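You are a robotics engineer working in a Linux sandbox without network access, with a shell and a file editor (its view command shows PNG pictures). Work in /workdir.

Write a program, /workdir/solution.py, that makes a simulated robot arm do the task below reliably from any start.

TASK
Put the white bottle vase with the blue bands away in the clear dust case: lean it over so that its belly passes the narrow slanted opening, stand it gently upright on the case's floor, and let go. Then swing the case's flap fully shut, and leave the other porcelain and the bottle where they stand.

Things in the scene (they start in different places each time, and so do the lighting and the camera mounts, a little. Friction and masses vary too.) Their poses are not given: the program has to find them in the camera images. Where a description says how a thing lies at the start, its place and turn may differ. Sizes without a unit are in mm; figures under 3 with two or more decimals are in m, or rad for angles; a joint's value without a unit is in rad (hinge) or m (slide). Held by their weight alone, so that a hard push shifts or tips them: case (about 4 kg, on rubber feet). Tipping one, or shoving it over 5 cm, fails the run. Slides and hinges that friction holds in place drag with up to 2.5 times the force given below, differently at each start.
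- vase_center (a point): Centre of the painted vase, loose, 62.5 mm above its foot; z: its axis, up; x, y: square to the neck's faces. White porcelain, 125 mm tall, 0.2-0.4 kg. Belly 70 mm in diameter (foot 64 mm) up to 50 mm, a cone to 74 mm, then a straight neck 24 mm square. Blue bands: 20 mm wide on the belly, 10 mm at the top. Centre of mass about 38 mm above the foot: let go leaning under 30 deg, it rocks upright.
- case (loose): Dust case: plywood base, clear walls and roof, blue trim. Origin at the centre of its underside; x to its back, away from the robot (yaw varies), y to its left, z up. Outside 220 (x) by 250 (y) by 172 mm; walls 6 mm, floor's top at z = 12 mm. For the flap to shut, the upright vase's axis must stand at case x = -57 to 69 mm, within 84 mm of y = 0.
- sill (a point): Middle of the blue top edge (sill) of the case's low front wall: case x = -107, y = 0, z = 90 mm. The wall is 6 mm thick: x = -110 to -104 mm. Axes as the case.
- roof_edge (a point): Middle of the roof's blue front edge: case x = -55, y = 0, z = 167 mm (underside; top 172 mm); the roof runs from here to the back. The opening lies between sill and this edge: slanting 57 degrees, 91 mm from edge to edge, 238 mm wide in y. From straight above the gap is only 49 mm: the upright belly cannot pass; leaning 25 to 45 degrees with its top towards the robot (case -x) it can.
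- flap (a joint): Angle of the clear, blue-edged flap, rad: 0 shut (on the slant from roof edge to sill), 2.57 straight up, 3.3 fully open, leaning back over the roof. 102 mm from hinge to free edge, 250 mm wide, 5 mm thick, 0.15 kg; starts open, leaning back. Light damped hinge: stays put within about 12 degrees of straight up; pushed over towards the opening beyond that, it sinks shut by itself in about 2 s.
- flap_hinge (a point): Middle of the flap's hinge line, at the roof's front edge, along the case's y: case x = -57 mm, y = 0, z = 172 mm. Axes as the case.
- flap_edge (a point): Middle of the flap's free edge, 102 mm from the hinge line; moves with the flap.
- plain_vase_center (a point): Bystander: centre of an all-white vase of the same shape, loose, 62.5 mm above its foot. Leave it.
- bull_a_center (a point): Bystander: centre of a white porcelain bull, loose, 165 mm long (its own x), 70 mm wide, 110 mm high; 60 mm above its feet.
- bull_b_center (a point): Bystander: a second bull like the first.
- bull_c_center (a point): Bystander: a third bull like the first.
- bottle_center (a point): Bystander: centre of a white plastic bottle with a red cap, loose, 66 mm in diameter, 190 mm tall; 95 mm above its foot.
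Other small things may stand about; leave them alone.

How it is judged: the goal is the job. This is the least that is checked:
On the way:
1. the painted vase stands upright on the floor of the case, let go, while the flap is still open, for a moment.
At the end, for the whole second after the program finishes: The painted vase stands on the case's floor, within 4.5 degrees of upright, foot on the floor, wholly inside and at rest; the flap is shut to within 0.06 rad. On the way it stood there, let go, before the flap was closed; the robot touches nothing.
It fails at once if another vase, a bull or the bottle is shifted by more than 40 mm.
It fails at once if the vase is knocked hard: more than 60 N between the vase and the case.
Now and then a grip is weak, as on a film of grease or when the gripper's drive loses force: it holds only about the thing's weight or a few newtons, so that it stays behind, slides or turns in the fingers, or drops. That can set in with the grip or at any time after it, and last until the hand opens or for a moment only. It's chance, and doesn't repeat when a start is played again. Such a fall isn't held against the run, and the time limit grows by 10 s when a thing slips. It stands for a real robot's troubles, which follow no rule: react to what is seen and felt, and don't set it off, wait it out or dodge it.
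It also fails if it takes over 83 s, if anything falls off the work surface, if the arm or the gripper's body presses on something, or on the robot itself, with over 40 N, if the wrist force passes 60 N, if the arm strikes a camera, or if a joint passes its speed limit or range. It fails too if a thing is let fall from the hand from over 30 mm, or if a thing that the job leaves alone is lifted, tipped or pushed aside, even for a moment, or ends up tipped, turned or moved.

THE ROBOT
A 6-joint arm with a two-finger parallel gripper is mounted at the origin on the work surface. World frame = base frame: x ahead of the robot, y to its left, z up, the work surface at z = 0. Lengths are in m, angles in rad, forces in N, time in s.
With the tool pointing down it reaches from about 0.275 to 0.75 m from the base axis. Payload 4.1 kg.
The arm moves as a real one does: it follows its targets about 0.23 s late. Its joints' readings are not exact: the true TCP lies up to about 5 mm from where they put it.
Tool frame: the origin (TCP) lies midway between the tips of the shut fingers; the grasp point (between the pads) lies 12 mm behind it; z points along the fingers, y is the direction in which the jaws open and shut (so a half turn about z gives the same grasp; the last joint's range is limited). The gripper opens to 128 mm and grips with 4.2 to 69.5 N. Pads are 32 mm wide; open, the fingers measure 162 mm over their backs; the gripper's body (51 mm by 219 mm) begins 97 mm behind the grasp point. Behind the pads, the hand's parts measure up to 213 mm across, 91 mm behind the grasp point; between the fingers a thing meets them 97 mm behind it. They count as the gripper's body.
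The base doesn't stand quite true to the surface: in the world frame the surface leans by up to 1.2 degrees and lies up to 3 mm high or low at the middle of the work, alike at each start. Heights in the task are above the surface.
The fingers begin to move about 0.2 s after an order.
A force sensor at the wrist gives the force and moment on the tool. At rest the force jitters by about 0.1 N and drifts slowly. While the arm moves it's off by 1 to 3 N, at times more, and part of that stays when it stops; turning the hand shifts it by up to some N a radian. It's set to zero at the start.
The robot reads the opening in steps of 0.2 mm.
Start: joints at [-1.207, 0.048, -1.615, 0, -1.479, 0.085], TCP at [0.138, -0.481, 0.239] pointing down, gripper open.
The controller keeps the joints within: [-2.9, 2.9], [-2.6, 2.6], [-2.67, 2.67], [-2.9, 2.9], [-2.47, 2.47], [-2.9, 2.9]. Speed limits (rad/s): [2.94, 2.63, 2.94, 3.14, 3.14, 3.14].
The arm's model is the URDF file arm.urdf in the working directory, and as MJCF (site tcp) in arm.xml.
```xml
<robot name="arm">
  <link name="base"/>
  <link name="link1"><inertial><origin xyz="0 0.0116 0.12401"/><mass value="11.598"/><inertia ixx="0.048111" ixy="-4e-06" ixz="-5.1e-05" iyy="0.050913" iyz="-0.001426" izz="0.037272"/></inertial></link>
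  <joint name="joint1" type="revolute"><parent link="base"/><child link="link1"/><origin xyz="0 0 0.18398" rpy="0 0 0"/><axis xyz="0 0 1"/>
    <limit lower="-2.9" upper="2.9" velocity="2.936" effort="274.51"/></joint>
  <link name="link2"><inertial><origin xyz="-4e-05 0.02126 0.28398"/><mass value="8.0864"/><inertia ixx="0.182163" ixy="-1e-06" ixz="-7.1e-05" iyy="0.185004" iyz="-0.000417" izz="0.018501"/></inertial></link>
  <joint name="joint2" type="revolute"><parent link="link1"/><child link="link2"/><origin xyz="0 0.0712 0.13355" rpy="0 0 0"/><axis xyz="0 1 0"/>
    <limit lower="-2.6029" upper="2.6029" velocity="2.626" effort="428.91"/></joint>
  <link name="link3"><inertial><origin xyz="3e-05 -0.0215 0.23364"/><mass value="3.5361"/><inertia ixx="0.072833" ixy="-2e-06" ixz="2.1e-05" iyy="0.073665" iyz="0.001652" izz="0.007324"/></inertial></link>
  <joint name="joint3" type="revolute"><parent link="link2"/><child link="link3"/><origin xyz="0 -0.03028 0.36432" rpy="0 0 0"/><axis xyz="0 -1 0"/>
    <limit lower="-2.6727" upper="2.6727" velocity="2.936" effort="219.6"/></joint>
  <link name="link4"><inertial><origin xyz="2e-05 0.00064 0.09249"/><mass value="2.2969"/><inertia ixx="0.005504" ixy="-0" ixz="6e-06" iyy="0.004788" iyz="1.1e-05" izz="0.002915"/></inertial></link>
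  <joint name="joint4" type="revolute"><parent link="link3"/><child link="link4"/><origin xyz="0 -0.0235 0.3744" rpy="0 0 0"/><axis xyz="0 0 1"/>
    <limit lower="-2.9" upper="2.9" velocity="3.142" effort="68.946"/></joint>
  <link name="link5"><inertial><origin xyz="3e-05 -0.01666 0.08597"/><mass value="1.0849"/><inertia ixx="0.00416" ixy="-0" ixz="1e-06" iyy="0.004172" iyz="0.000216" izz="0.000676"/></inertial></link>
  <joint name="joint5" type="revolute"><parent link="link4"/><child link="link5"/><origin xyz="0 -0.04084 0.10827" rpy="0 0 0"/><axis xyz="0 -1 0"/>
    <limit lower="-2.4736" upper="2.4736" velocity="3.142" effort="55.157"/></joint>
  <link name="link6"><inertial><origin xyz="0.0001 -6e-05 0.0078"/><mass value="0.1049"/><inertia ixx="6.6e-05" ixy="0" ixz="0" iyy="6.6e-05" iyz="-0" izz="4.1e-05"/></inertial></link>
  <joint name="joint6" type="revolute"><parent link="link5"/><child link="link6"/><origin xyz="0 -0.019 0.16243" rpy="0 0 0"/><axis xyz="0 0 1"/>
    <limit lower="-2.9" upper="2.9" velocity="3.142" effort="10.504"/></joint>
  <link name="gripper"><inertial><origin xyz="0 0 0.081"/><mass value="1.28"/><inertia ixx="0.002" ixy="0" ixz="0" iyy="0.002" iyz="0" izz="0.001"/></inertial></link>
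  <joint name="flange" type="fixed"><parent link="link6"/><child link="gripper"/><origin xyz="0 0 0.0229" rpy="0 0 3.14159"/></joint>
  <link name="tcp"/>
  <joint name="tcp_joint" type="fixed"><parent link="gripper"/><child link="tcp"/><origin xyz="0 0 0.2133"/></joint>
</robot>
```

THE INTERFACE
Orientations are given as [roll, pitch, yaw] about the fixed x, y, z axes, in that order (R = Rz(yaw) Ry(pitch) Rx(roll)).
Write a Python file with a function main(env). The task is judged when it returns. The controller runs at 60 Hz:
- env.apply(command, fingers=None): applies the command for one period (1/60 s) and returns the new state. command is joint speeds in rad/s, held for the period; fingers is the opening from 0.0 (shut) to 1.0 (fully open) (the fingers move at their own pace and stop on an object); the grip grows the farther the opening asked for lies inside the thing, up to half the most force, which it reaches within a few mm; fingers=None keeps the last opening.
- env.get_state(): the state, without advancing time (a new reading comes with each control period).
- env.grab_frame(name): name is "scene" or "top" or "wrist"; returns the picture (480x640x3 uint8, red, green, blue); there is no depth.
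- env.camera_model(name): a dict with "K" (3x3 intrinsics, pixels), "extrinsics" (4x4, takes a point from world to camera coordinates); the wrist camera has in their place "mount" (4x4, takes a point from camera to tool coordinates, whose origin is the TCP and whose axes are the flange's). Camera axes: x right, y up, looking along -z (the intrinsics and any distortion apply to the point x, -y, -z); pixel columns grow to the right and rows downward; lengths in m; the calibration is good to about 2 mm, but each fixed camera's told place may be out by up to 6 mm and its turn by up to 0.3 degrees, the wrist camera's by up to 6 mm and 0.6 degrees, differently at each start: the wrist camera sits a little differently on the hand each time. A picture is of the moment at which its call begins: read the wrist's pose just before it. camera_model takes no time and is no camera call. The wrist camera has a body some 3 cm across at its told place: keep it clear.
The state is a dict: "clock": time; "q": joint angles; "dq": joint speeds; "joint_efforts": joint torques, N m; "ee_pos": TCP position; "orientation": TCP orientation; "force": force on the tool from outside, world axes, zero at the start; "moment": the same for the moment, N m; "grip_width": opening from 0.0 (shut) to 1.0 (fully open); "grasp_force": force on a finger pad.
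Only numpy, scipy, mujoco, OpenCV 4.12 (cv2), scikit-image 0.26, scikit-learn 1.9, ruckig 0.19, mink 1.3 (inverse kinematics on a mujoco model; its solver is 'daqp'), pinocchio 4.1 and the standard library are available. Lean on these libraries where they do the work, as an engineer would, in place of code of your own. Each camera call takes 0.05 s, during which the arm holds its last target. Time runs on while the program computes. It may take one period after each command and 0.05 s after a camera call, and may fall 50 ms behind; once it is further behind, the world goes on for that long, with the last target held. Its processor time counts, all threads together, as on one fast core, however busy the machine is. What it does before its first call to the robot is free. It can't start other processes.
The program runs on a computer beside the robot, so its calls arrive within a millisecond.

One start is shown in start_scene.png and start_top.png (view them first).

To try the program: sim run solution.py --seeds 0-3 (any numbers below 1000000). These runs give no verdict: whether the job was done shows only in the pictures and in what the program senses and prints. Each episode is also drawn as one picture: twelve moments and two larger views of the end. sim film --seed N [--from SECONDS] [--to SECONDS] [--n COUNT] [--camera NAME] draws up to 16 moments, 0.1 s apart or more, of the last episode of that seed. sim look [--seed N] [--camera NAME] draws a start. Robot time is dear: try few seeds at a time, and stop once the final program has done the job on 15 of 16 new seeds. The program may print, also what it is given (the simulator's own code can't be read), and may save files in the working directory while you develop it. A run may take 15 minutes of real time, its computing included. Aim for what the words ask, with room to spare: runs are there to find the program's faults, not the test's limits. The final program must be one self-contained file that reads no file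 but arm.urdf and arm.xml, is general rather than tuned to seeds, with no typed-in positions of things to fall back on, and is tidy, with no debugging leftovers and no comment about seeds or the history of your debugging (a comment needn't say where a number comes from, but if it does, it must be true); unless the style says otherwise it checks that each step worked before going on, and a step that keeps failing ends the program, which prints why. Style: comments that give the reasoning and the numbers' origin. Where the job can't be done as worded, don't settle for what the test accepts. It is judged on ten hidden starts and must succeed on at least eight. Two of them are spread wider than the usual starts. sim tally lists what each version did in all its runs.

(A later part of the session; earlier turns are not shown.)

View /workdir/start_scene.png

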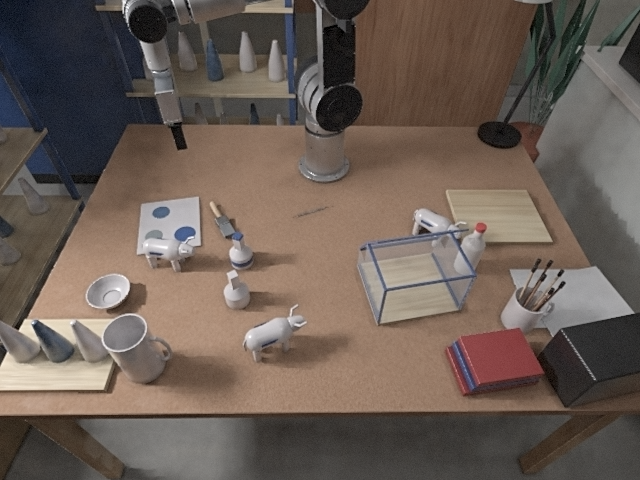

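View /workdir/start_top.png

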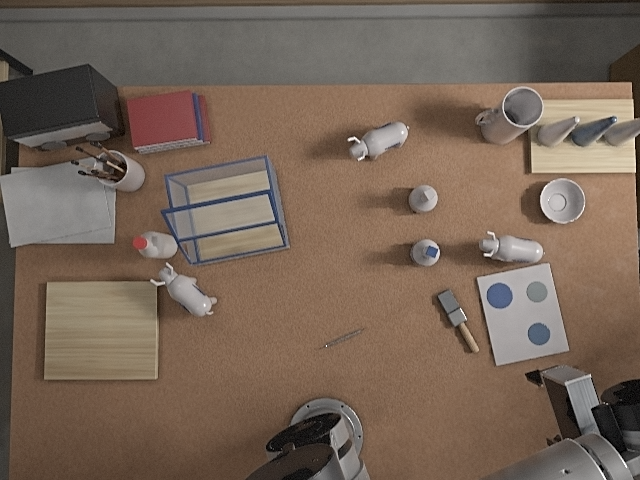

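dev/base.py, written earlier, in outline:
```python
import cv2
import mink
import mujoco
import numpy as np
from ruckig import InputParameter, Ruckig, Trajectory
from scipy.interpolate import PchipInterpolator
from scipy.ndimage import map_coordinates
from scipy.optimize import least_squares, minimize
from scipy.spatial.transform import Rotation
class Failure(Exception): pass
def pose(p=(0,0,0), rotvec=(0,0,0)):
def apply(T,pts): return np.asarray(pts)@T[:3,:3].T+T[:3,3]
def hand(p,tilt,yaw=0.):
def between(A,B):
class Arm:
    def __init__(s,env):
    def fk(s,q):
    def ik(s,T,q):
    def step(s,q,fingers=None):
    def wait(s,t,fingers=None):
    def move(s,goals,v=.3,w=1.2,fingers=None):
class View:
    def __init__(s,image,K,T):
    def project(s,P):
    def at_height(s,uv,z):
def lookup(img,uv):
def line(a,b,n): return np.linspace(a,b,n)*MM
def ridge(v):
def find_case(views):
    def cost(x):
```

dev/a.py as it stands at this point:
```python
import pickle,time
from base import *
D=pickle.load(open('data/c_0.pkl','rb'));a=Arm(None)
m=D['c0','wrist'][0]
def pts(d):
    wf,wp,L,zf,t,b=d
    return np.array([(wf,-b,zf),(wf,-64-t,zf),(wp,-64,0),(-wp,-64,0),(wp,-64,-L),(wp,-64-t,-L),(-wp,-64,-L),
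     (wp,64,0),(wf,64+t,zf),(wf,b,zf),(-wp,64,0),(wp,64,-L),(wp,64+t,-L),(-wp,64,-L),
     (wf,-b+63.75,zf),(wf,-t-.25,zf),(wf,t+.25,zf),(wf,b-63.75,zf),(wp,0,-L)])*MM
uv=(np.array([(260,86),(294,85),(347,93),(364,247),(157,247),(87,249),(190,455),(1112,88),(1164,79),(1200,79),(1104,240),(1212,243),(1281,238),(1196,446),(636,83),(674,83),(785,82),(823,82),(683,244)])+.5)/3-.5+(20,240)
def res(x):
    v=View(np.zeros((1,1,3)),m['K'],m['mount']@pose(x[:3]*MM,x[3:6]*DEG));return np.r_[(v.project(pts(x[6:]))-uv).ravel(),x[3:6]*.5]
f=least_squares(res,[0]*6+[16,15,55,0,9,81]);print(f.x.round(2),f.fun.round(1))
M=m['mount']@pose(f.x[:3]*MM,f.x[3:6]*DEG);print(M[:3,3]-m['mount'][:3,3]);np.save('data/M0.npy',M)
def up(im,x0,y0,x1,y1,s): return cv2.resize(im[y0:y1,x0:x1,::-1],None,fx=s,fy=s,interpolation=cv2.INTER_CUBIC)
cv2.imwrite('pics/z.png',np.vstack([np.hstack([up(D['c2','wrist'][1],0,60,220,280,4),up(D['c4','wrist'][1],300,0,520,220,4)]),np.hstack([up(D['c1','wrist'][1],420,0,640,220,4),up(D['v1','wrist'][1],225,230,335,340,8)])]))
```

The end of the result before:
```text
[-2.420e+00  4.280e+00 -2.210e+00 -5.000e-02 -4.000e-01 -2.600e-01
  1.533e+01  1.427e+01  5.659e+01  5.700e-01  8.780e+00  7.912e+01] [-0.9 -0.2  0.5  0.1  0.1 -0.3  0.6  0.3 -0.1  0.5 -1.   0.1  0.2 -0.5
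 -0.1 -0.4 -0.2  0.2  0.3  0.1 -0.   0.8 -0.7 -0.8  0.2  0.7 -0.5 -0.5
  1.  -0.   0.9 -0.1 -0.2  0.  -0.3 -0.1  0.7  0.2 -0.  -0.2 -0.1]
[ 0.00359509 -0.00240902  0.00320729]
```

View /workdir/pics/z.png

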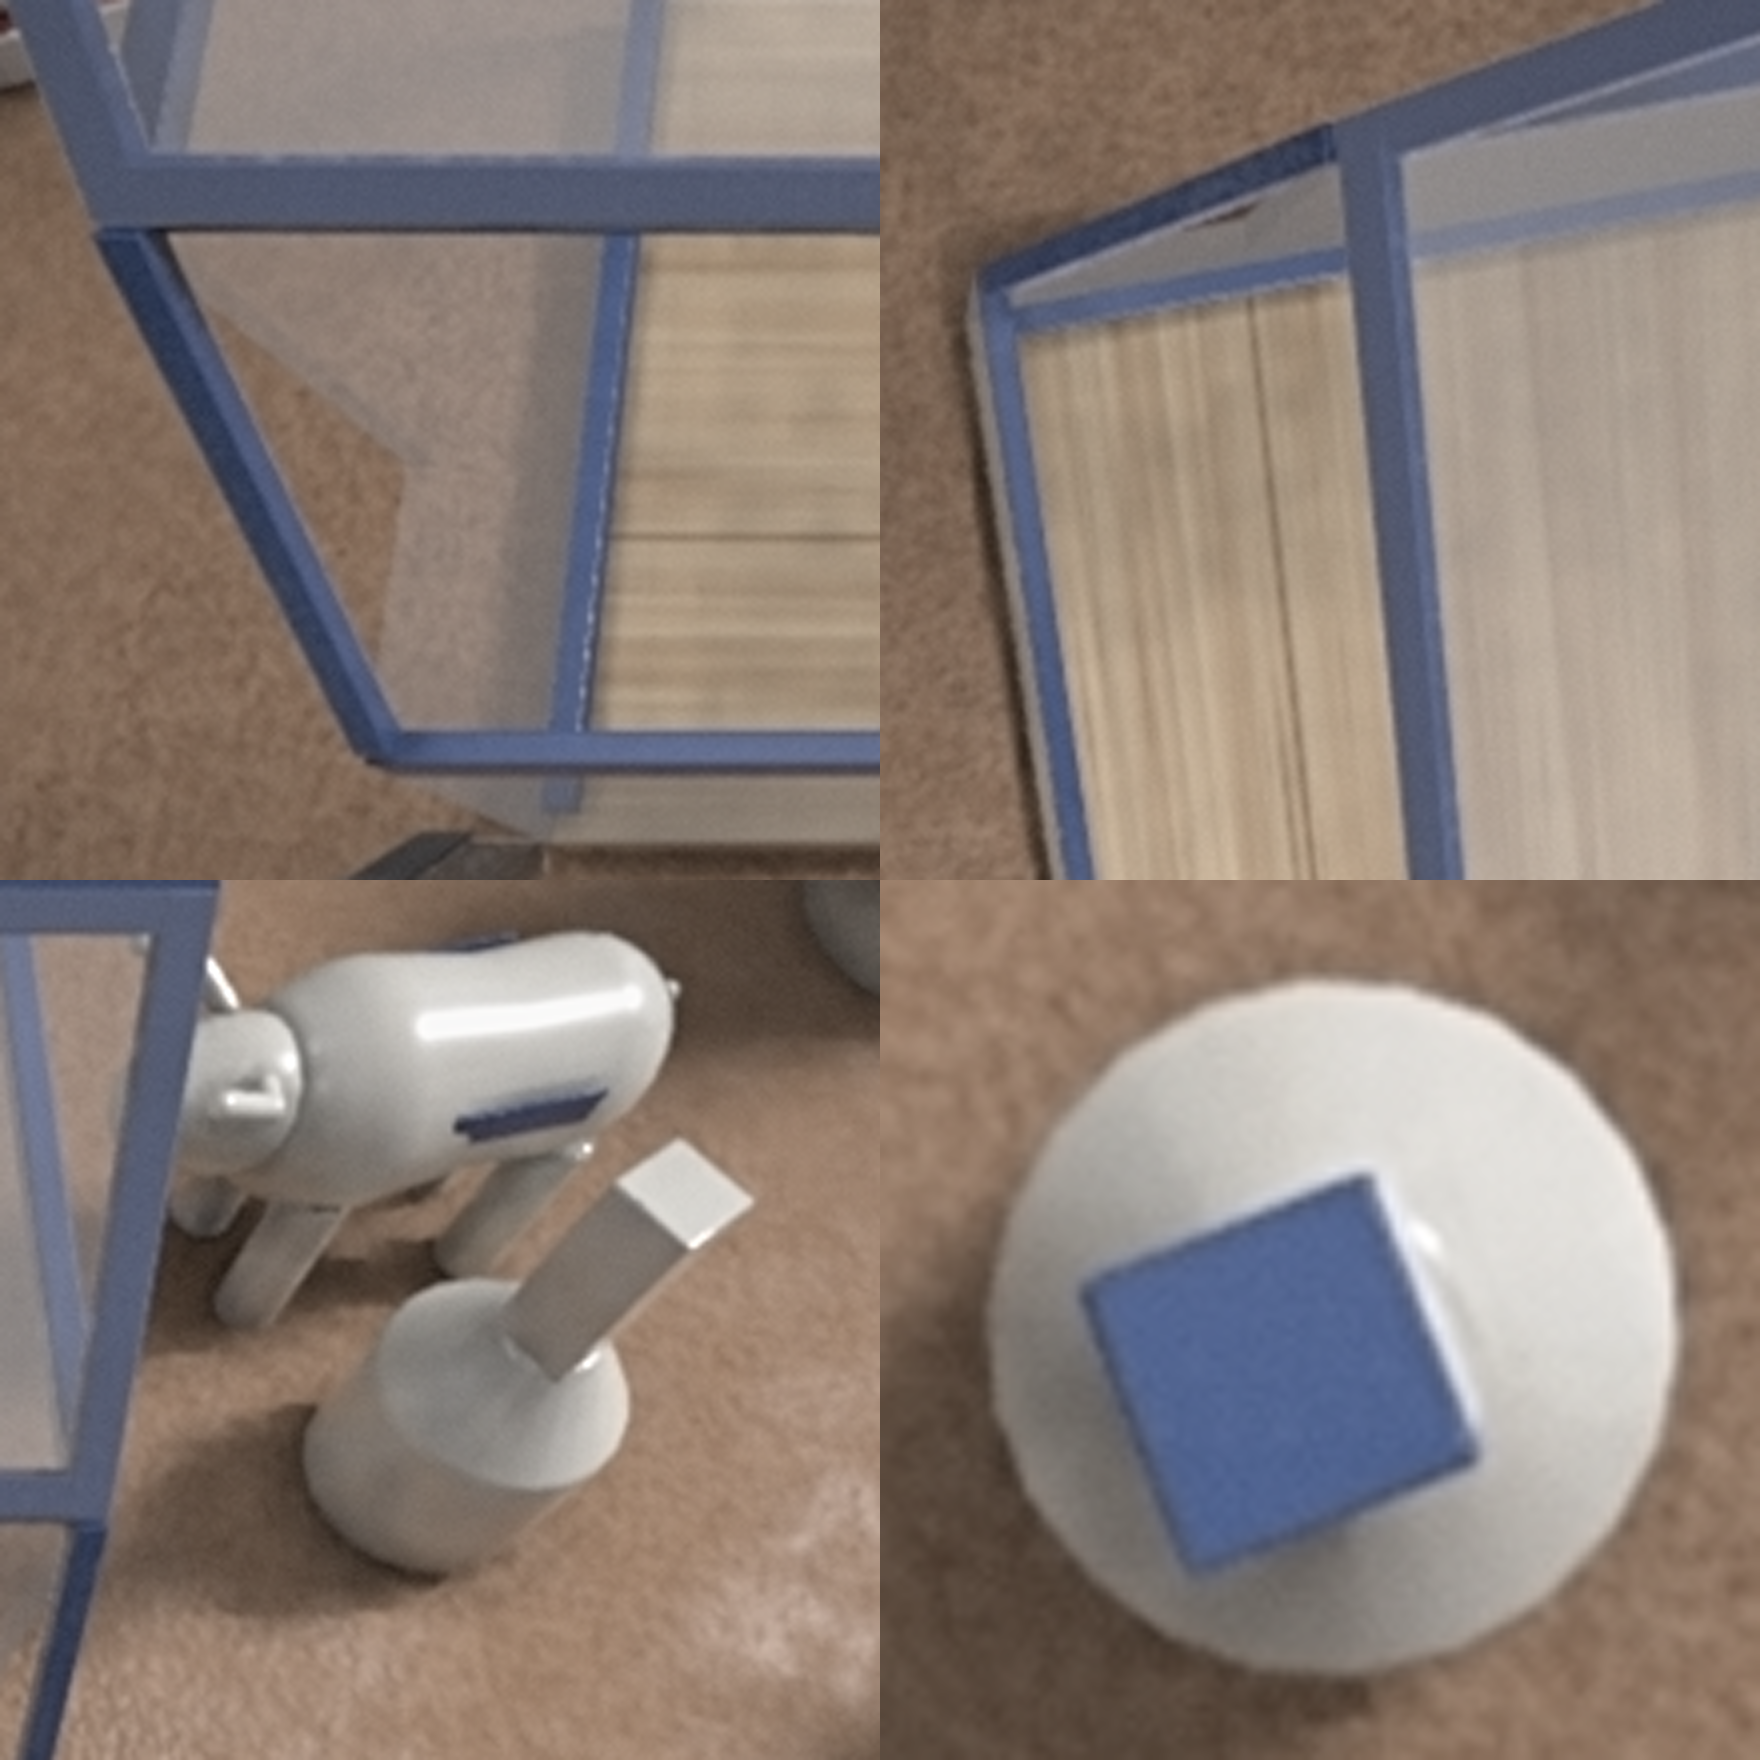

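```bash
cd /workdir; cat > dev/fitlib.py <<'E'
from base import *
from itertools import product
def box(x,y,z): return np.array(list(product(x,y,z)),float)*MM
def outline(view,V,spacing=8,minlen=0):
    uv=view.project(V).astype(np.float32);idx=cv2.convexHull(uv,returnPoints=False)[:,0]
    P=[];N=[];I=[]
    c=uv[idx].mean(0)
    for i,j in zip(idx,np.roll(idx,-1)):
        d=uv[j]-uv[i];L=np.hypot(*d)
        if L<max(minlen,1): continue
        n=np.array([d[1],-d[0]])/L; n*=np.sign(n@(uv[i]-c))
        k=max(1,int(L/spacing))
        for s in (np.arange(k)+.5)/k: I.append((i,j,s));N.append(n)
    return np.array(I),np.array(N)
def pts(V,I): return V[I[:,0].astype(int)]*(1-I[:,2:])+V[I[:,1].astype(int)]*I[:,2:]
def edges(chan,uv,N,r,thr):
    t=np.arange(-r-1,r+1.1,.5);T=N[:,::-1]*[1,-1]
    prof=sum(lookup(chan,uv[:,None]+t[None,:,None]*N[:,None]+k*T[:,None]) for k in(-1.5,0,1.5))/3
    g=prof[:,4:]-prof[:,:-4];tt=t[2:-2]
    i=g.argmax(1);k=np.clip(i,1,len(tt)-2);a=np.arange(len(i))
    off=.5*(g[a,k-1]-g[a,k+1])/np.minimum(g[a,k-1]-2*g[a,k]+g[a,k+1],-1e-6)
    ok=(i==k)&(g[a,i]>thr)&(uv>r+2).all(1)&(uv<(637-r,477-r)).all(1)
    return uv+(tt[k]+.5*off)[:,None]*N,ok
def devfit(model,x,prior,radii=(8,4,3,2),draw=None):
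    """model(x)-> list of (view, [(vertices,minlen,mask)])"""
    x=np.array(x,float);x0=x.copy();prior=np.array(prior,float)
    for r in radii:
        obs=[]
        for v,sol in model(x):
            o=[]
            for V,ml,mask in sol:
                I,N=outline(v,V,6,ml)
                if len(I)==0: o.append(None);continue
                uv,ok=edges(v.image[...,0].astype(np.float32),v.project(pts(V,I)),N,r,12)
                if mask: ok&=mask(uv,N)
                o.append((I[ok],N[ok],uv[ok]))
            obs.append(o)
        def res(x):
            R=[((v.project(pts(s[0],o[0]))-o[2])*o[1]).sum(1) for (v,sol),ob in zip(model(x),obs) for s,o in zip(sol,ob) if o]
            return np.r_[np.concatenate(R),(x-x0)/prior*.5]
        f=least_squares(res,x,loss='cauchy',f_scale=max(.4,r/6));x=f.x
    print('n',len(f.fun),'med',np.median(abs(f.fun)).round(3),'inl',(abs(f.fun)<.7).mean().round(2))
    ims=[]
    for (v,sol),ob in zip(model(x),obs):
        im=cv2.resize(v.image[...,::-1],None,fx=2,fy=2,interpolation=cv2.INTER_CUBIC)
        for s,o in zip(sol,ob):
            cv2.polylines(im,[np.int32((cv2.convexHull(v.project(s[0]).astype(np.float32))*2+.5)*16)],True,(0,255,255),1,cv2.LINE_AA,4)
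            if o:
                e=((v.project(pts(s[0],o[0]))-o[2])*o[1]).sum(1)
                for p,ee in zip(o[2],e): cv2.circle(im,tuple(np.int32(np.round(p*2+.5))),2,(0,200,0) if abs(ee)<.7 else (0,0,255),-1)
        ims.append(im)
    return x,ims
class Lite(View):
    def __init__(s,image,K,T): s.image=image;s.K=K;s.T=T
E
cat > dev/a.py <<'E'
import pickle
from fitlib import *
np.set_printoptions(suppress=True,precision=2,linewidth=150)
D=pickle.load(open('data/c_0.pkl','rb'));a=Arm(None);M=np.load('data/M0.npy')
keys=('c0','c1','c2','c4');H=[a.fk(D[k,'wrist'][2]['q']) for k in keys];K=D['c0','wrist'][0]['K']
names='sillw sillz0 slant_y0 slant_y1 slant_n0 slant_n1 fl_y0 fl_y1 fl_z1 flap_y0 flap_y1 flap_t base0 base1 tip0 tip1'.split()
d0=[3.3,86,119,125,-3,3,119,125,17,116,125,3,0,9,93,102]
def model(x):
    C=D['C']@pose(x[:3]*MM,x[3:6]*DEG);d=x[7:23];F=pose((-.057,0,.172),(0,x[6]*DEG-2.57,0));S=pose((-.107,0,.09),(0,np.arctan2(52,77),0))
    sol=[box((-107-d[0],-107+d[0]),(-115,115),(d[1],90))]
    for s in(-1,1):
        sol+=[apply(S,box(d[4:6],s*d[2:4],(10,85))),box((-95,-50),s*d[6:8],(12,d[8])),apply(F,box((-d[11],d[11]),s*d[9:11],(15,90)))]
    sol+=[apply(F,box((-d[11],d[11]),(-110,110),d[12:14])),apply(F,box((-d[11],d[11]),(-110,110),d[14:16]))]
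    return [(Lite(D[k,'wrist'][1],K,h@M@pose(x[23+6*i:26+6*i]*MM,x[26+6*i:29+6*i]*DEG)),[(apply(C,V),25,None) for V in sol]) for i,(k,h) in enumerate(zip(keys,H))]
x=np.r_[[0]*6,178,d0,[0]*24]
x,ims=devfit(model,x,[20]*3+[3]*3+[20]+[1e-3]*16+[1e-3]*24,(14,10,6,4))
x,ims=devfit(model,x,[20]*3+[3]*3+[20]+[2]*16+[.5,.5,.5,.1,.1,.1]*4,(4,3,3,2))
print(x[:7],dict(zip(names,x[7:23].round(1).tolist())),x[23:].reshape(4,6),sep='\n')
cv2.imwrite('pics/z.png',np.vstack([np.hstack([ims[0][:640,100:1100],ims[1][:640,100:1100]]),np.hstack([ims[2][:900,:1200],ims[3][:900,480:]])]))
E
cd /workdir; time python dev/a.py
```

View /workdir/pics/z.png

```text
n 1570 med 0.55 inl 0.57
n 1556 med 0.162 inl 0.92
[  1.08   1.8   -7.27   0.32  -1.28  -0.32 188.53]
{'sillw': 3.2, 'sillz0': 81.9, 'slant_y0': 121.5, 'slant_y1': 125.9, 'slant_n0': -9.0, 'slant_n1': -2.0, 'fl_y0': 121.4, 'fl_y1': 126.0, 'fl_z1': 23.4, 'flap_y0': 118.8, 'flap_y1': 126.7, 'flap_t': 1.3, 'base0': 3.6, 'base1': 13.0, 'tip0': 98.2, 'tip1': 108.7}
[[ 0.08 -0.1   0.12 -0.14 -0.01 -0.02]
 [-0.03  1.27 -0.09 -0.52 -0.01 -0.04]
 [-0.76  0.22 -0.94 -0.42 -0.02  0.02]
 [-0.42 -0.2   0.01  0.47  0.15  0.19]]

real	0m6.693s
user	0m23.517s
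sys	0m0.092s
```

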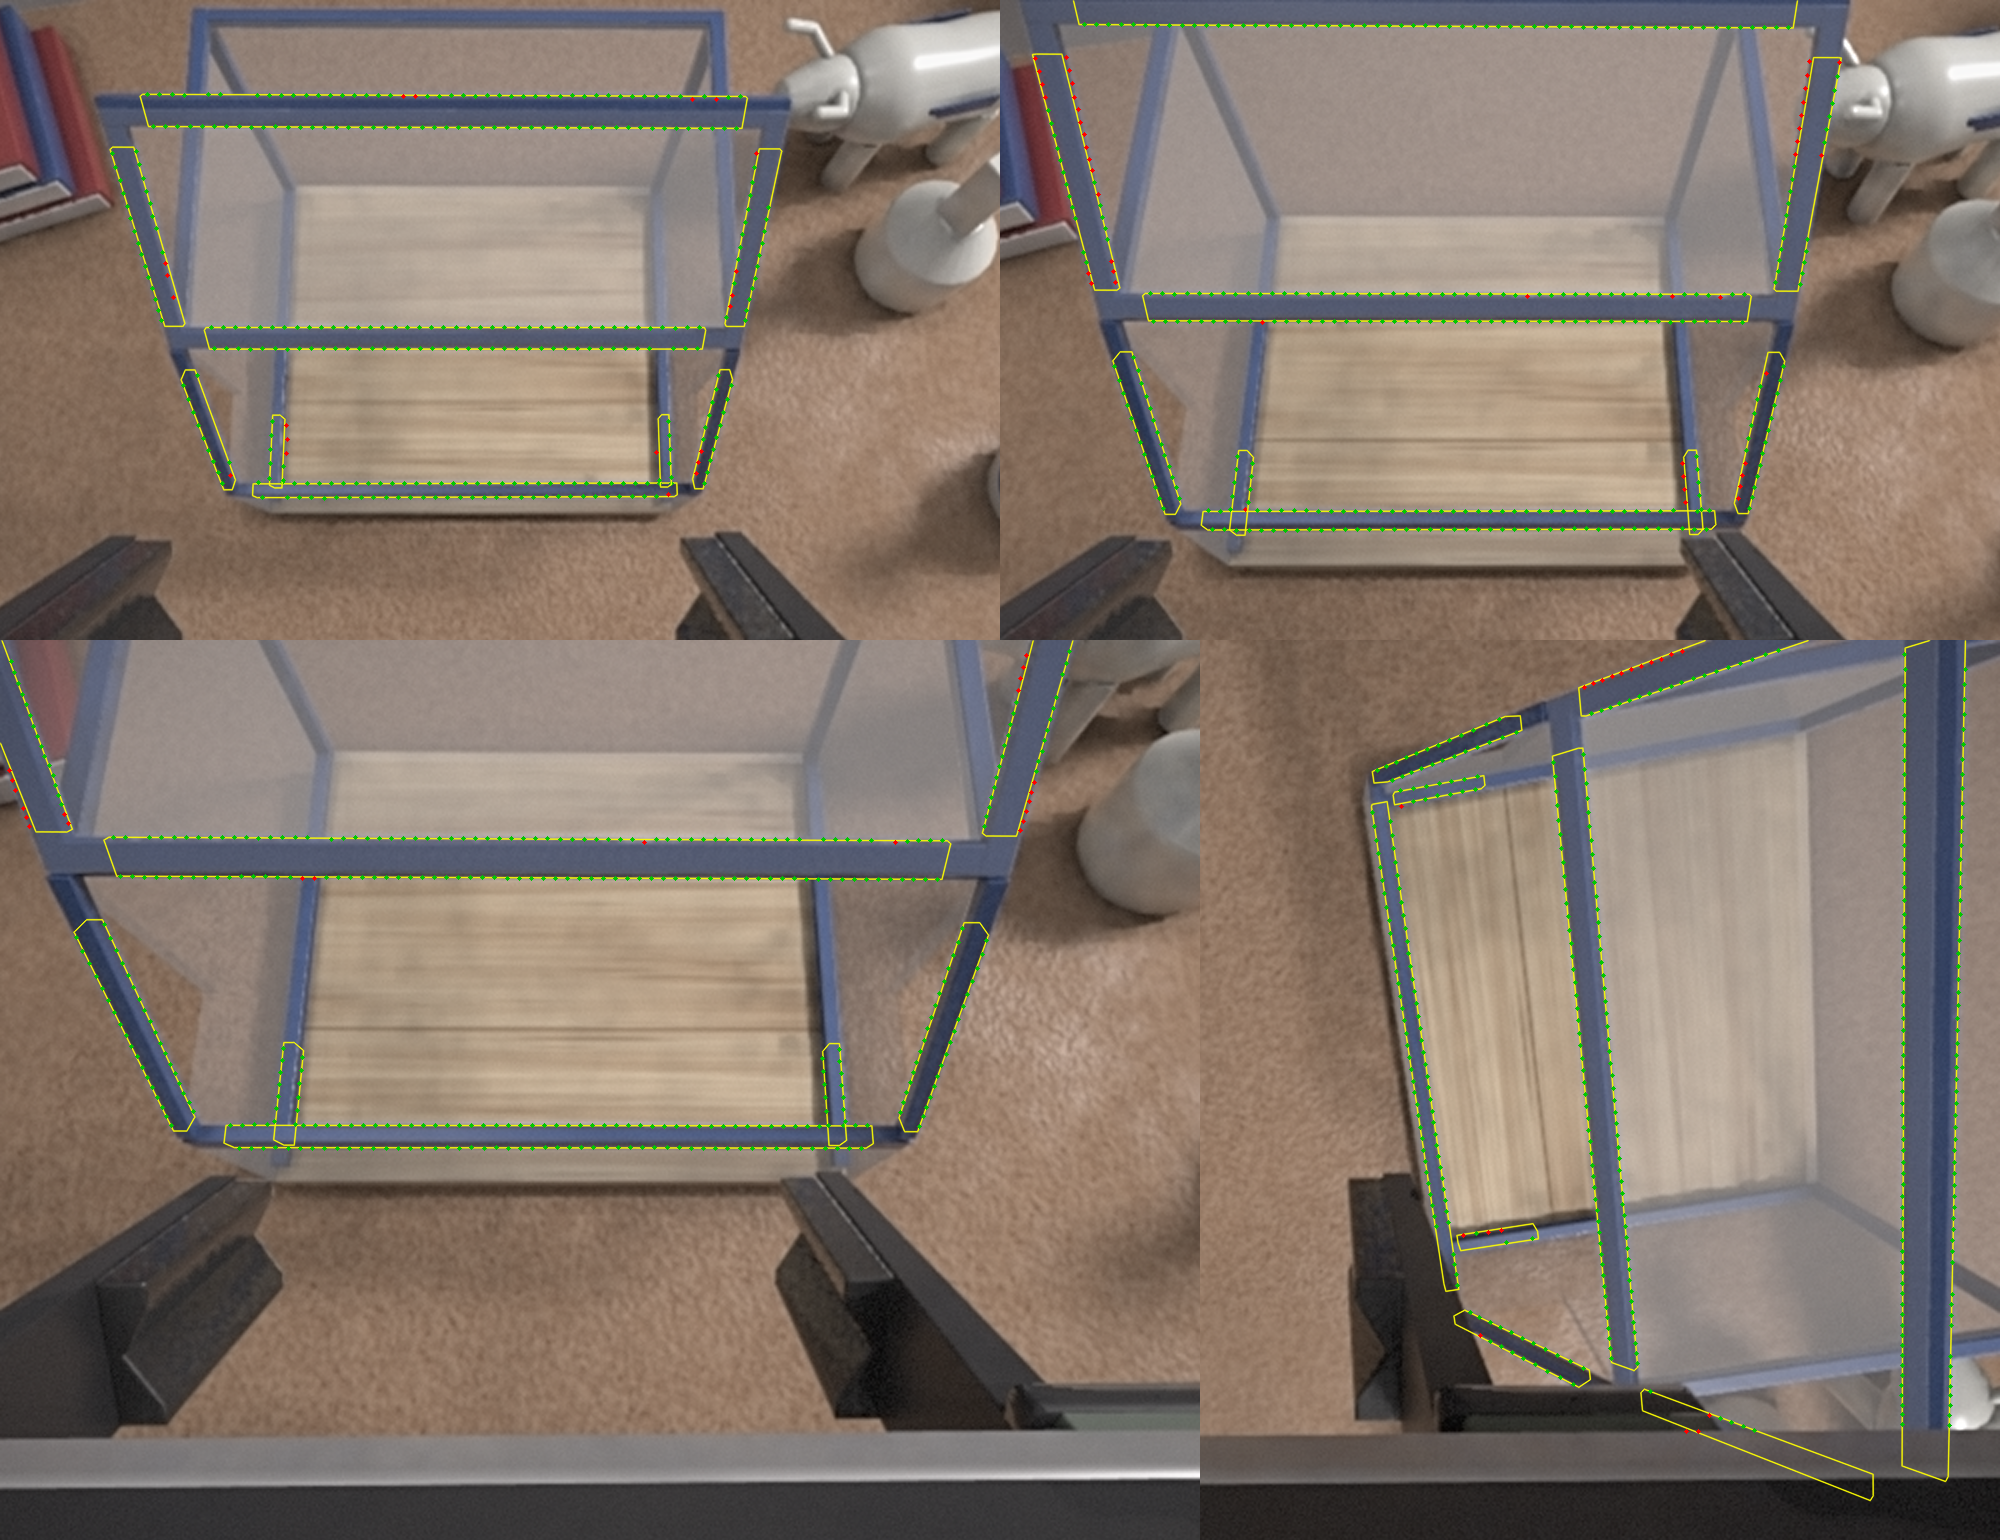

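```bash
cd /workdir; cat > dev/a.py <<'E'
import pickle
from fitlib import *
np.set_printoptions(suppress=True,precision=2,linewidth=150)
D=pickle.load(open('data/c_0.pkl','rb'));a=Arm(None);M=np.load('data/M0.npy')
keys=('c0','c1','c2','c4');H=[a.fk(D[k,'wrist'][2]['q']) for k in keys];K=D['c0','wrist'][0]['K']
P=dict(sx0=(-110,.5),sx1=(-104,.5),sz0=(84,3),sz1=(90,.5),sy0=(119,2),sy1=(125,2),sn0=(-3,4),sn1=(3,4),fy0=(119,2),fy1=(125,2),fz1=(18,4),py0=(117,2),py1=(125,.5),pt0=(-3,2),pt1=(3,2),b0=(0,2),b1=(8,2),t0=(94,2),t1=(102,.3),f=(0,1),bx0=(104,2),bx1=(110,.5),bz0=(166,2),bz1=(172,.5))
n=len(P)
def model(x):
    C=D['C']@pose(x[:3]*MM,x[3:6]*DEG);d=x[7:7+n];F=pose((-.057,0,.172),(0,x[6]*DEG-2.57,0));S=pose((-.107,0,.09),(0,np.arctan2(52,77),0))
    sol=[box(d[0:2],(-115,115),d[2:4])]
    for s in(-1,1):
        sol+=[apply(S,box(d[6:8],s*d[4:6],(10,85))),box((-85,-20),s*d[8:10],(12,d[10])),apply(F,box(d[13:15],s*d[11:13],(15,90)))]
    sol+=[apply(F,box(d[13:15],(-110,110),d[15:17])),apply(F,box(d[13:15],(-110,110),d[17:19])),box(d[20:22],(-110,110),d[22:24])]
    K2=K.copy();K2[0,0]*=1+d[19]/100;e=x[7+n:].reshape(-1,6)
    return [(Lite(D[k,'wrist'][1],K2,h@M@pose(e[i,:3]*MM,e[i,3:]*DEG)),[(apply(C,V),25,None) for V in sol]) for i,(k,h) in enumerate(zip(keys,H))]
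x=np.r_[[0,0,-3,0,0,0],188,[p[0] for p in P.values()],[0]*24]
x,ims=devfit(model,x,[20]*3+[3]*3+[20]+[1e-3]*n+[.5,.5,.5,.1,.1,.1]*4,(10,6,4))
x,ims=devfit(model,x,[20]*3+[3]*3+[20]+[p[1]/4 for p in P.values()]+[.5,.5,.5,.1,.1,.1]*4,(4,3,3,2))
print(x[:7],dict(zip(P,x[7:].round(1).tolist())),x[7+n:].reshape(4,6),sep='\n')
cv2.imwrite('pics/z.png',np.vstack([np.hstack([ims[0][:640,100:1100],ims[1][:640,100:1100]]),np.hstack([ims[2][:900,:1200],ims[3][:900,480:]])]))
# fingers
keys=('c0','c3','v2','c4','start');m=D['c0','wrist'][0]
P=dict(wf=(16,2),wf2=(16,2),wp=(14.5,2),L=(57,3),zf=(0,.01),t=(9,2),b=(16,3),b2=(17,3),f=(0,1e-3))
def model(x):
    wf,wf2,wp,L,zf,t,b,b2,f=x[6:];out=[];K2=K.copy();K2[0,0]*=1+f/100
    for k in keys:
        w=D[k,'wrist'][2]['grip_width']*64;sol=[]
        for s in(-1,1):
            fin=np.array([(wf,s*(w+t),zf),(wf,s*(w+b),zf),(-wf,s*(w+b),zf),(-wf,s*(w+t),zf),(wf2,s*(w+t),-80),(wf2,s*(w+b2),-80),(-wf2,s*(w+b2),-80),(-wf2,s*(w+t),-80)])*MM
            sol+=[(fin,3,lambda uv,N,s=s:(N[:,1]<-.9)|(N[:,0]*s>.3)&(uv[:,1]<360))]
            if w>20: sol+=[(box((-wp,-wp+2),(s*w,s*(w+t)),(-L,0)),15,lambda uv,N,s=s:(N[:,0]*s<-.3)|(N[:,1]>.9)),(box((wp-2,wp),(s*w,s*(w+t)),(-L,0)),10,lambda uv,N:N[:,1]<-.95)]
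        out.append((Lite(D[k,'wrist'][1],K2,m['mount']@pose(x[:3]*MM,x[3:6]*DEG)),sol))
    return out
x,ims=devfit(model,[-2.4,4.3,-2.2,0,-.4,-.3]+[p[0] for p in P.values()],[6]*3+[.4]*3+[p[1] for p in P.values()],(4,3,2,2))
print(x[:6],dict(zip(P,x[6:].round(1).tolist())))
cv2.imwrite('pics/z2.png',np.vstack([i[500:820] for i in ims]))
E
export OPENBLAS_NUM_THREADS=1; time python dev/a.py
```

View /workdir/pics/z2.png

```text
n 1626 med 0.348 inl 0.68
n 1646 med 0.139 inl 0.93
[  1.23   5.89   5.51   0.32  -2.48  -0.31 189.55]
{'sx0': -110.1, 'sx1': -103.9, 'sz0': 87.6, 'sz1': 95.3, 'sy0': 117.9, 'sy1': 122.3, 'sn0': -4.7, 'sn1': 2.1, 'fy0': 117.0, 'fy1': 121.8, 'fz1': 21.9, 'py0': 115.4, 'py1': 123.5, 'pt0': 3.8, 'pt1': 6.1, 'b0': -0.5, 'b1': 8.8, 't0': 91.8, 't1': 102.0, 'f': 0.8, 'bx0': 104.0, 'bx1': 110.0, 'bz0': 166.0, 'bz1': 172.0}
[[-4.71 -1.1  -1.68  0.08 -0.02 -0.01]
 [-4.85 -2.92 -1.42  0.59 -0.02 -0.04]
 [-5.15 -1.25 -0.51  0.28  0.04  0.03]
 [ 0.49  2.85 -0.06  0.35  0.37  0.3 ]]
n 357 med 0.095 inl 0.98
[-2.3   4.45 -1.57 -0.09 -0.43 -0.26] {'wf': 15.8, 'wf2': 15.8, 'wp': 14.4, 'L': 57.5, 'zf': 0.0, 't': 9.0, 'b': 15.4, 'b2': 17.8, 'f': -0.0}

real	0m21.497s
user	0m21.258s
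sys	0m0.156s
```

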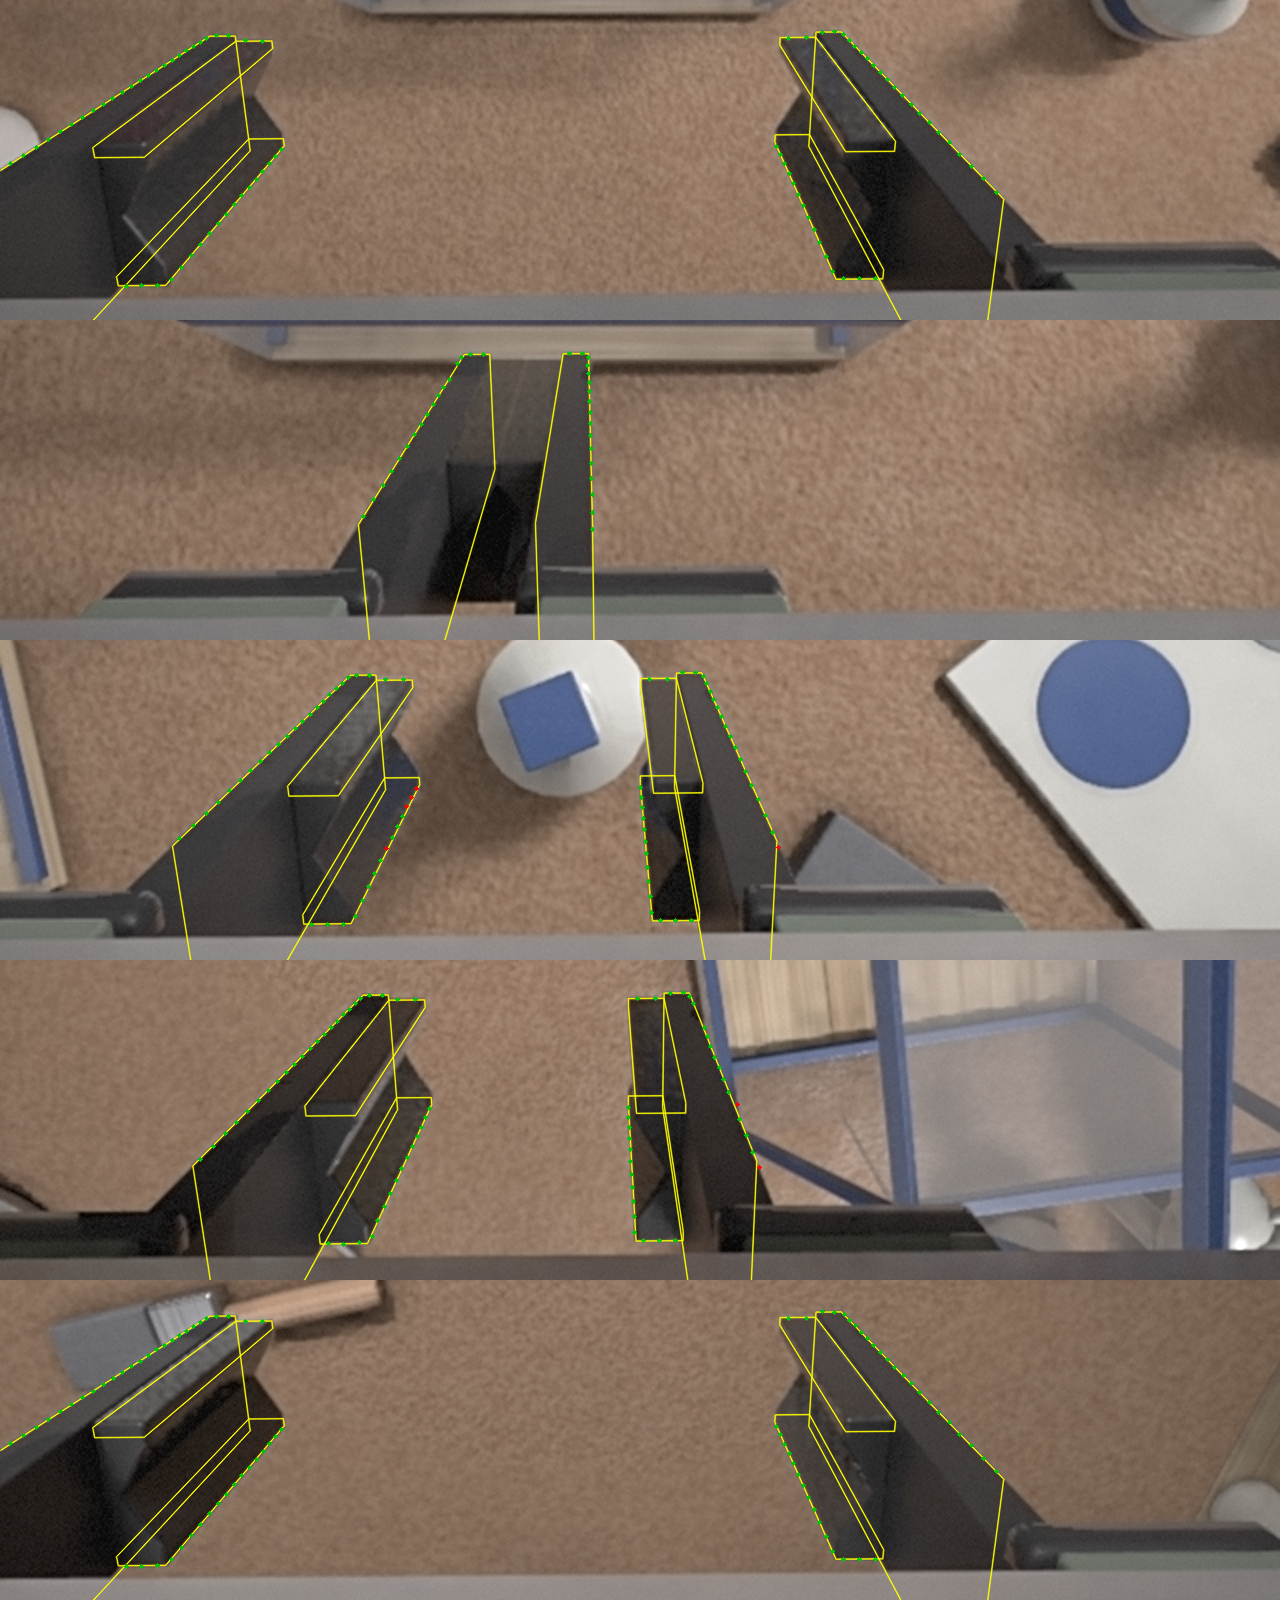

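```bash
cd /workdir; python - <<'E'
s=open('dev/fitlib.py').read()
s=s.replace("return np.r_[np.concatenate(R),(x-x0)/prior*.5]","R=np.concatenate(R);c=max(.4,r/6);return np.r_[np.sign(R)*c*np.sqrt(np.log1p((R/c)**2)),(x-x0)/prior*1.5]")
s=s.replace("f=least_squares(res,x,loss='cauchy',f_scale=max(.4,r/6))","f=least_squares(res,x,method='lm',max_nfev=15*len(x))")
open('dev/fitlib.py','w').write(s)
s=open('dev/a.py').read().split('# fingers')[0].replace('p[1]/4','p[1]').replace("M=np.load('data/M0.npy')","M=D['c0','wrist'][0]['mount']@pose(np.array([-2.3,4.45,-1.57])*MM,np.array([-.09,-.43,-.26])*DEG)")
open('dev/a.py','w').write(s)
E
export OPENBLAS_NUM_THREADS=1; time python dev/a.py
```

```text
n 1662 med 0.441 inl 0.66
n 1683 med 0.185 inl 0.99
[  0.22   0.42   3.32   0.21  -1.02  -0.35 188.46]
{'sx0': -110.2, 'sx1': -104.1, 'sz0': 81.7, 'sz1': 90.0, 'sy0': 120.1, 'sy1': 124.4, 'sn0': -5.3, 'sn1': 1.8, 'fy0': 118.4, 'fy1': 123.9, 'fz1': 20.2, 'py0': 116.8, 'py1': 124.7, 'pt0': 0.8, 'pt1': 3.9, 'b0': -0.9, 'b1': 8.1, 't0': 92.0, 't1': 102.2, 'f': 0.1, 'bx0': 104.0, 'bx1': 110.0, 'bz0': 166.0, 'bz1': 172.0}
[[ 0.13  0.26 -0.61 -0.04 -0.07 -0.  ]
 [ 0.11 -0.02  0.1   0.11 -0.08  0.01]
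 [-0.04  0.11  0.1   0.03 -0.02  0.03]
 [-0.42  0.05  0.36  0.12  0.12  0.01]]

real	0m23.856s
user	0m23.614s
sys	0m0.184s
```

```bash
cd /workdir; cat > dev/path.py <<'E'
import numpy as np,cv2
from scipy.optimize import minimize
V=np.array([(-32,0),(32,0),(35,3),(35,50),(15,74),(12,74),(12,125),(-12,125),(-12,74),(-15,74),(-35,50),(-35,3)],np.float32)
def fing(th):
    t=np.radians(th);h=78+16*np.sin(t);F=np.array([(-16,0),(16,0),(16,103),(26,103),(26,200),(-26,200),(-26,103),(-16,103)])
    return np.float32(F@np.array([[np.cos(t),np.sin(t)],[-np.sin(t),np.cos(t)]])+(0,h))
O=[(-104,90),(-110,90),(-55,167),(-57,172)]+[(-57,z) for z in range(180,275,8)]+[(-104,z) for z in range(15,90,8)]
def clr(w,P):
    x,z,ph=w;c,s=np.cos(np.radians(ph)),np.sin(np.radians(ph))
    return min(-cv2.pointPolygonTest(P,((a-x)*c+(b-z)*s,-(a-x)*s+(b-z)*c),True) for a,b in O)
def seg(W,P): return [min(clr(w,P) for w in np.linspace(a,b,14)) for a,b in zip(W,W[1:])]
L=27
W=np.array([(-120,125,0),(-88,117,L),(-72,105,L),(-56,92,L),(-44,76,L),(-42,52,20)],float)
def mk(x): w=W.copy();w[1:5,:2]+=x.reshape(4,2);return w
f=minimize(lambda x:sum(np.exp(-np.array(seg(mk(x),V))/1.5))*1e3+1e-4*x@x,np.zeros(8),method='Powell');W=mk(f.x).round();print(W)
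for th,xf in((14,-62),(18,-58),(22,-53),(26,-49),(30,-44)):
    w=np.vstack([W,(xf+3,28,7),(xf,16,0),(xf,12,0)]);print(th,np.round(seg(w,V),1),np.round(seg(w,fing(th)),1))
E
python dev/path.py
```

```text
[[-120.  125.    0.]
 [ -92.  121.   27.]
 [ -78.  120.   27.]
 [ -28.   49.   27.]
 [ -38.   73.   27.]
 [ -42.   52.   20.]]
14 [18.9  6.8  4.2 15.5 12.   4.4  4.4  7. ] [47.5 46.1 18.5 13.  13.  17.7  4.7  4.7]
18 [18.9  6.8  4.2 15.5 12.   8.4  8.4 11. ] [47.8 47.4 18.3 12.8 12.8 17.1  7.5  7.5]
22 [18.9  6.8  4.2 15.5 12.   7.9 13.4 16. ] [48.3 48.7 18.5 12.8 12.8 15.6  7.2  7.2]
26 [18.9  6.8  4.2 15.5 12.   6.2 14.1 20. ] [48.7 50.1 18.8 13.2 13.2 14.9  7.5  7.5]
30 [18.9  6.8  4.2 15.5 12.   4.5 14.7 25. ] [49.2 51.4 18.8 13.8 13.8 13.5  7.   7. ]
```

```bash
cd /workdir; python - <<'E'
exec(open('dev/path.py').read().split('L=27')[0])
def seg(W,P): return [min(clr(w,P) for w in np.linspace(a,b,40)) for a,b in zip(W,W[1:])]
L=27
for s in range(-40,50,8):
    c=np.array([-68,100])+s*np.array([.75,-.66]);ws=[(*(c+t*np.array([.66,.75])),L) for t in np.arange(-20,20,.5)]
    w=max(ws,key=lambda w:clr(w,V));print(np.round(w,1),round(clr(w,V),1))
W=np.array([(-120,125,0),(-92,118,L),(-73,110,L),(-60,100,L),(-48,88,L),(-40,72,L),(-36,44,22)],float)
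for th,xf in((14,-62),(18,-58),(22,-53),(26,-49),(30,-45)):
    w=np.vstack([W,(xf+8,26,10),(xf,17,0),(xf,12,0)]);print(th,np.round(seg(w,V),1),np.round(seg(w,fing(th)),1))
E
```

```text
[-100.6  123.4   27. ] 25.5
[-92.3 120.7  27. ] 19.3
[-84.4 117.7  27. ] 13.5
[-77.4 113.6  27. ] 9.2
[-70.7 109.   27. ] 5.3
[-65.7 102.6  27. ] 4.5
[-60.  97.  27.] 7.4
[-54.   91.7  27. ] 9.9
[-48.4  86.   27. ] 12.8
[-42.4  80.8  27. ] 15.4
[-38.3  73.2  27. ] 15.7
[-34.6  65.3  27. ] 16.0
14 [16.8  6.   3.1  4.7 11.  12.6  7.1  7.   7. ] [47.5 41.2 28.3 16.1 14.2 15.2 20.6  4.8  4.7]
18 [16.8  6.   3.1  4.7 11.  12.6 11.  11.  11. ] [47.8 42.3 29.5 17.4 14.5 15.  20.1  7.2  7.2]
22 [16.8  6.   3.1  4.7 11.  12.6 11.9 15.8 16. ] [48.3 43.6 30.7 18.9 14.9 15.  18.8  6.9  6.9]
26 [16.8  6.   3.1  4.7 11.  12.6 10.6 16.3 20. ] [48.7 45.  32.  20.3 15.4 15.4 18.3  7.1  7.1]
30 [16.8  6.   3.1  4.7 11.  12.6  9.6 17.  24. ] [49.2 46.5 33.4 21.4 16.1 16.  17.8  7.3  7.3]
```

```bash
cd /workdir; python - <<'E'
exec(open('dev/path.py').read().split('L=27')[0])
def seg(W,P): return [min(clr(w,P) for w in np.linspace(a,b,40)) for a,b in zip(W,W[1:])]
for L,th,xf in((28,14,-62),(31,16,-60),(35,18,-58),(36,24,-51),(36,28,-47)):
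    l=np.radians(L);ax=np.array([-np.sin(l),np.cos(l)]);n=np.array([np.cos(l),np.sin(l)]);M=np.array([-79.5,128.5])
    W=[(-130,130,0)]+[(*(M-s*ax+t*n),L) for s,t in((-12,-14),(4,-6),(16,0),(36,0),(52,7),(70,10))]+[(-34,44,22),(xf+8,26,10),(xf,17,0),(xf,12,0)]
    w=np.array(W);print(L,th,np.round(seg(w,V),1),np.round(seg(w,fing(th)),1))
print(w.round())
E
cat > dev/a.py <<'E'
from base import *
a=Arm(None)
for x in (.55,.58,.62,.68):
  for y in (0,.1,.25):
    row=[]
    for yaw in (-15,0,20):
      C=pose((x,y,0),(0,0,yaw*DEG));r=[]
      for y0 in(-.055,0,.055):
        q=np.array([0,0,-1.6,0,-1.5,0]);best=0
        for t in range(0,70,2):
            n=a.ik(C@hand((-.125,y0,.185),t*DEG),q)
            if n is None or n[4]>-.25: break
            q=n;best=t
        r.append(best)
      row.append(r)
    print(x,y,row)
E
python dev/a.py
```

```text
28 14 [18.7 10.7  4.7  4.7  4.7 11.7 14.   7.1  7.   7. ] [57.6 52.5 41.6 32.1 18.7 15.1 15.4 19.5  4.8  4.7]
31 16 [19.8 11.8  5.8  5.8  5.8 12.8 14.6  9.   9.   9. ] [57.7 57.1 45.8 35.5 21.4 15.8 15.9 20.4  6.6  6.4]
35 18 [21.2 13.2  7.2  7.2  7.2 12.6 14.6 11.  11.  11. ] [57.8 63.1 51.3 39.8 24.9 16.9 16.9 20.1  7.2  7.2]
36 24 [21.5 13.1  7.5  7.5  7.5 12.3 14.6 10.7 16.  18. ] [58.4 66.7 54.8 43.  28.  18.3 17.9 18.5  7.   7. ]
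36 28 [21.5 13.1  7.5  7.5  7.5 12.3 14.6  9.6 16.6 22. ] [59.  68.3 56.4 44.7 29.6 19.4 18.4 18.1  7.2  7.2]
[[-130.  130.    0.]
 [ -98.  130.   36.]
 [ -82.  122.   36.]
 [ -70.  116.   36.]
 [ -58.   99.   36.]
 [ -43.   91.   36.]
 [ -30.   78.   36.]
 [ -34.   44.   22.]
 [ -39.   26.   10.]
 [ -47.   17.    0.]
 [ -47.   12.    0.]]
0.55 0 [[36, 40, 46], [40, 38, 38], [68, 62, 46]]
0.55 0.1 [[42, 50, 68], [38, 38, 42], [54, 44, 40]]
0.55 0.25 [[68, 68, 68], [46, 56, 68], [44, 42, 44]]
0.58 0 [[40, 42, 48], [44, 42, 40], [68, 68, 52]]
0.58 0.1 [[44, 54, 68], [40, 42, 44], [60, 50, 44]]
0.58 0.25 [[68, 68, 68], [48, 58, 68], [48, 46, 46]]
0.62 0 [[44, 48, 54], [48, 46, 44], [68, 68, 60]]
0.62 0.1 [[50, 60, 68], [44, 46, 48], [68, 58, 50]]
0.62 0.25 [[68, 68, 68], [52, 66, 68], [52, 50, 50]]
0.68 0 [[50, 56, 68], [52, 50, 50], [68, 68, 68]]
0.68 0.1 [[58, 68, 68], [50, 52, 56], [68, 68, 66]]
0.68 0.25 [[68, 68, 68], [62, 68, 68], [50, 48, 50]]
```

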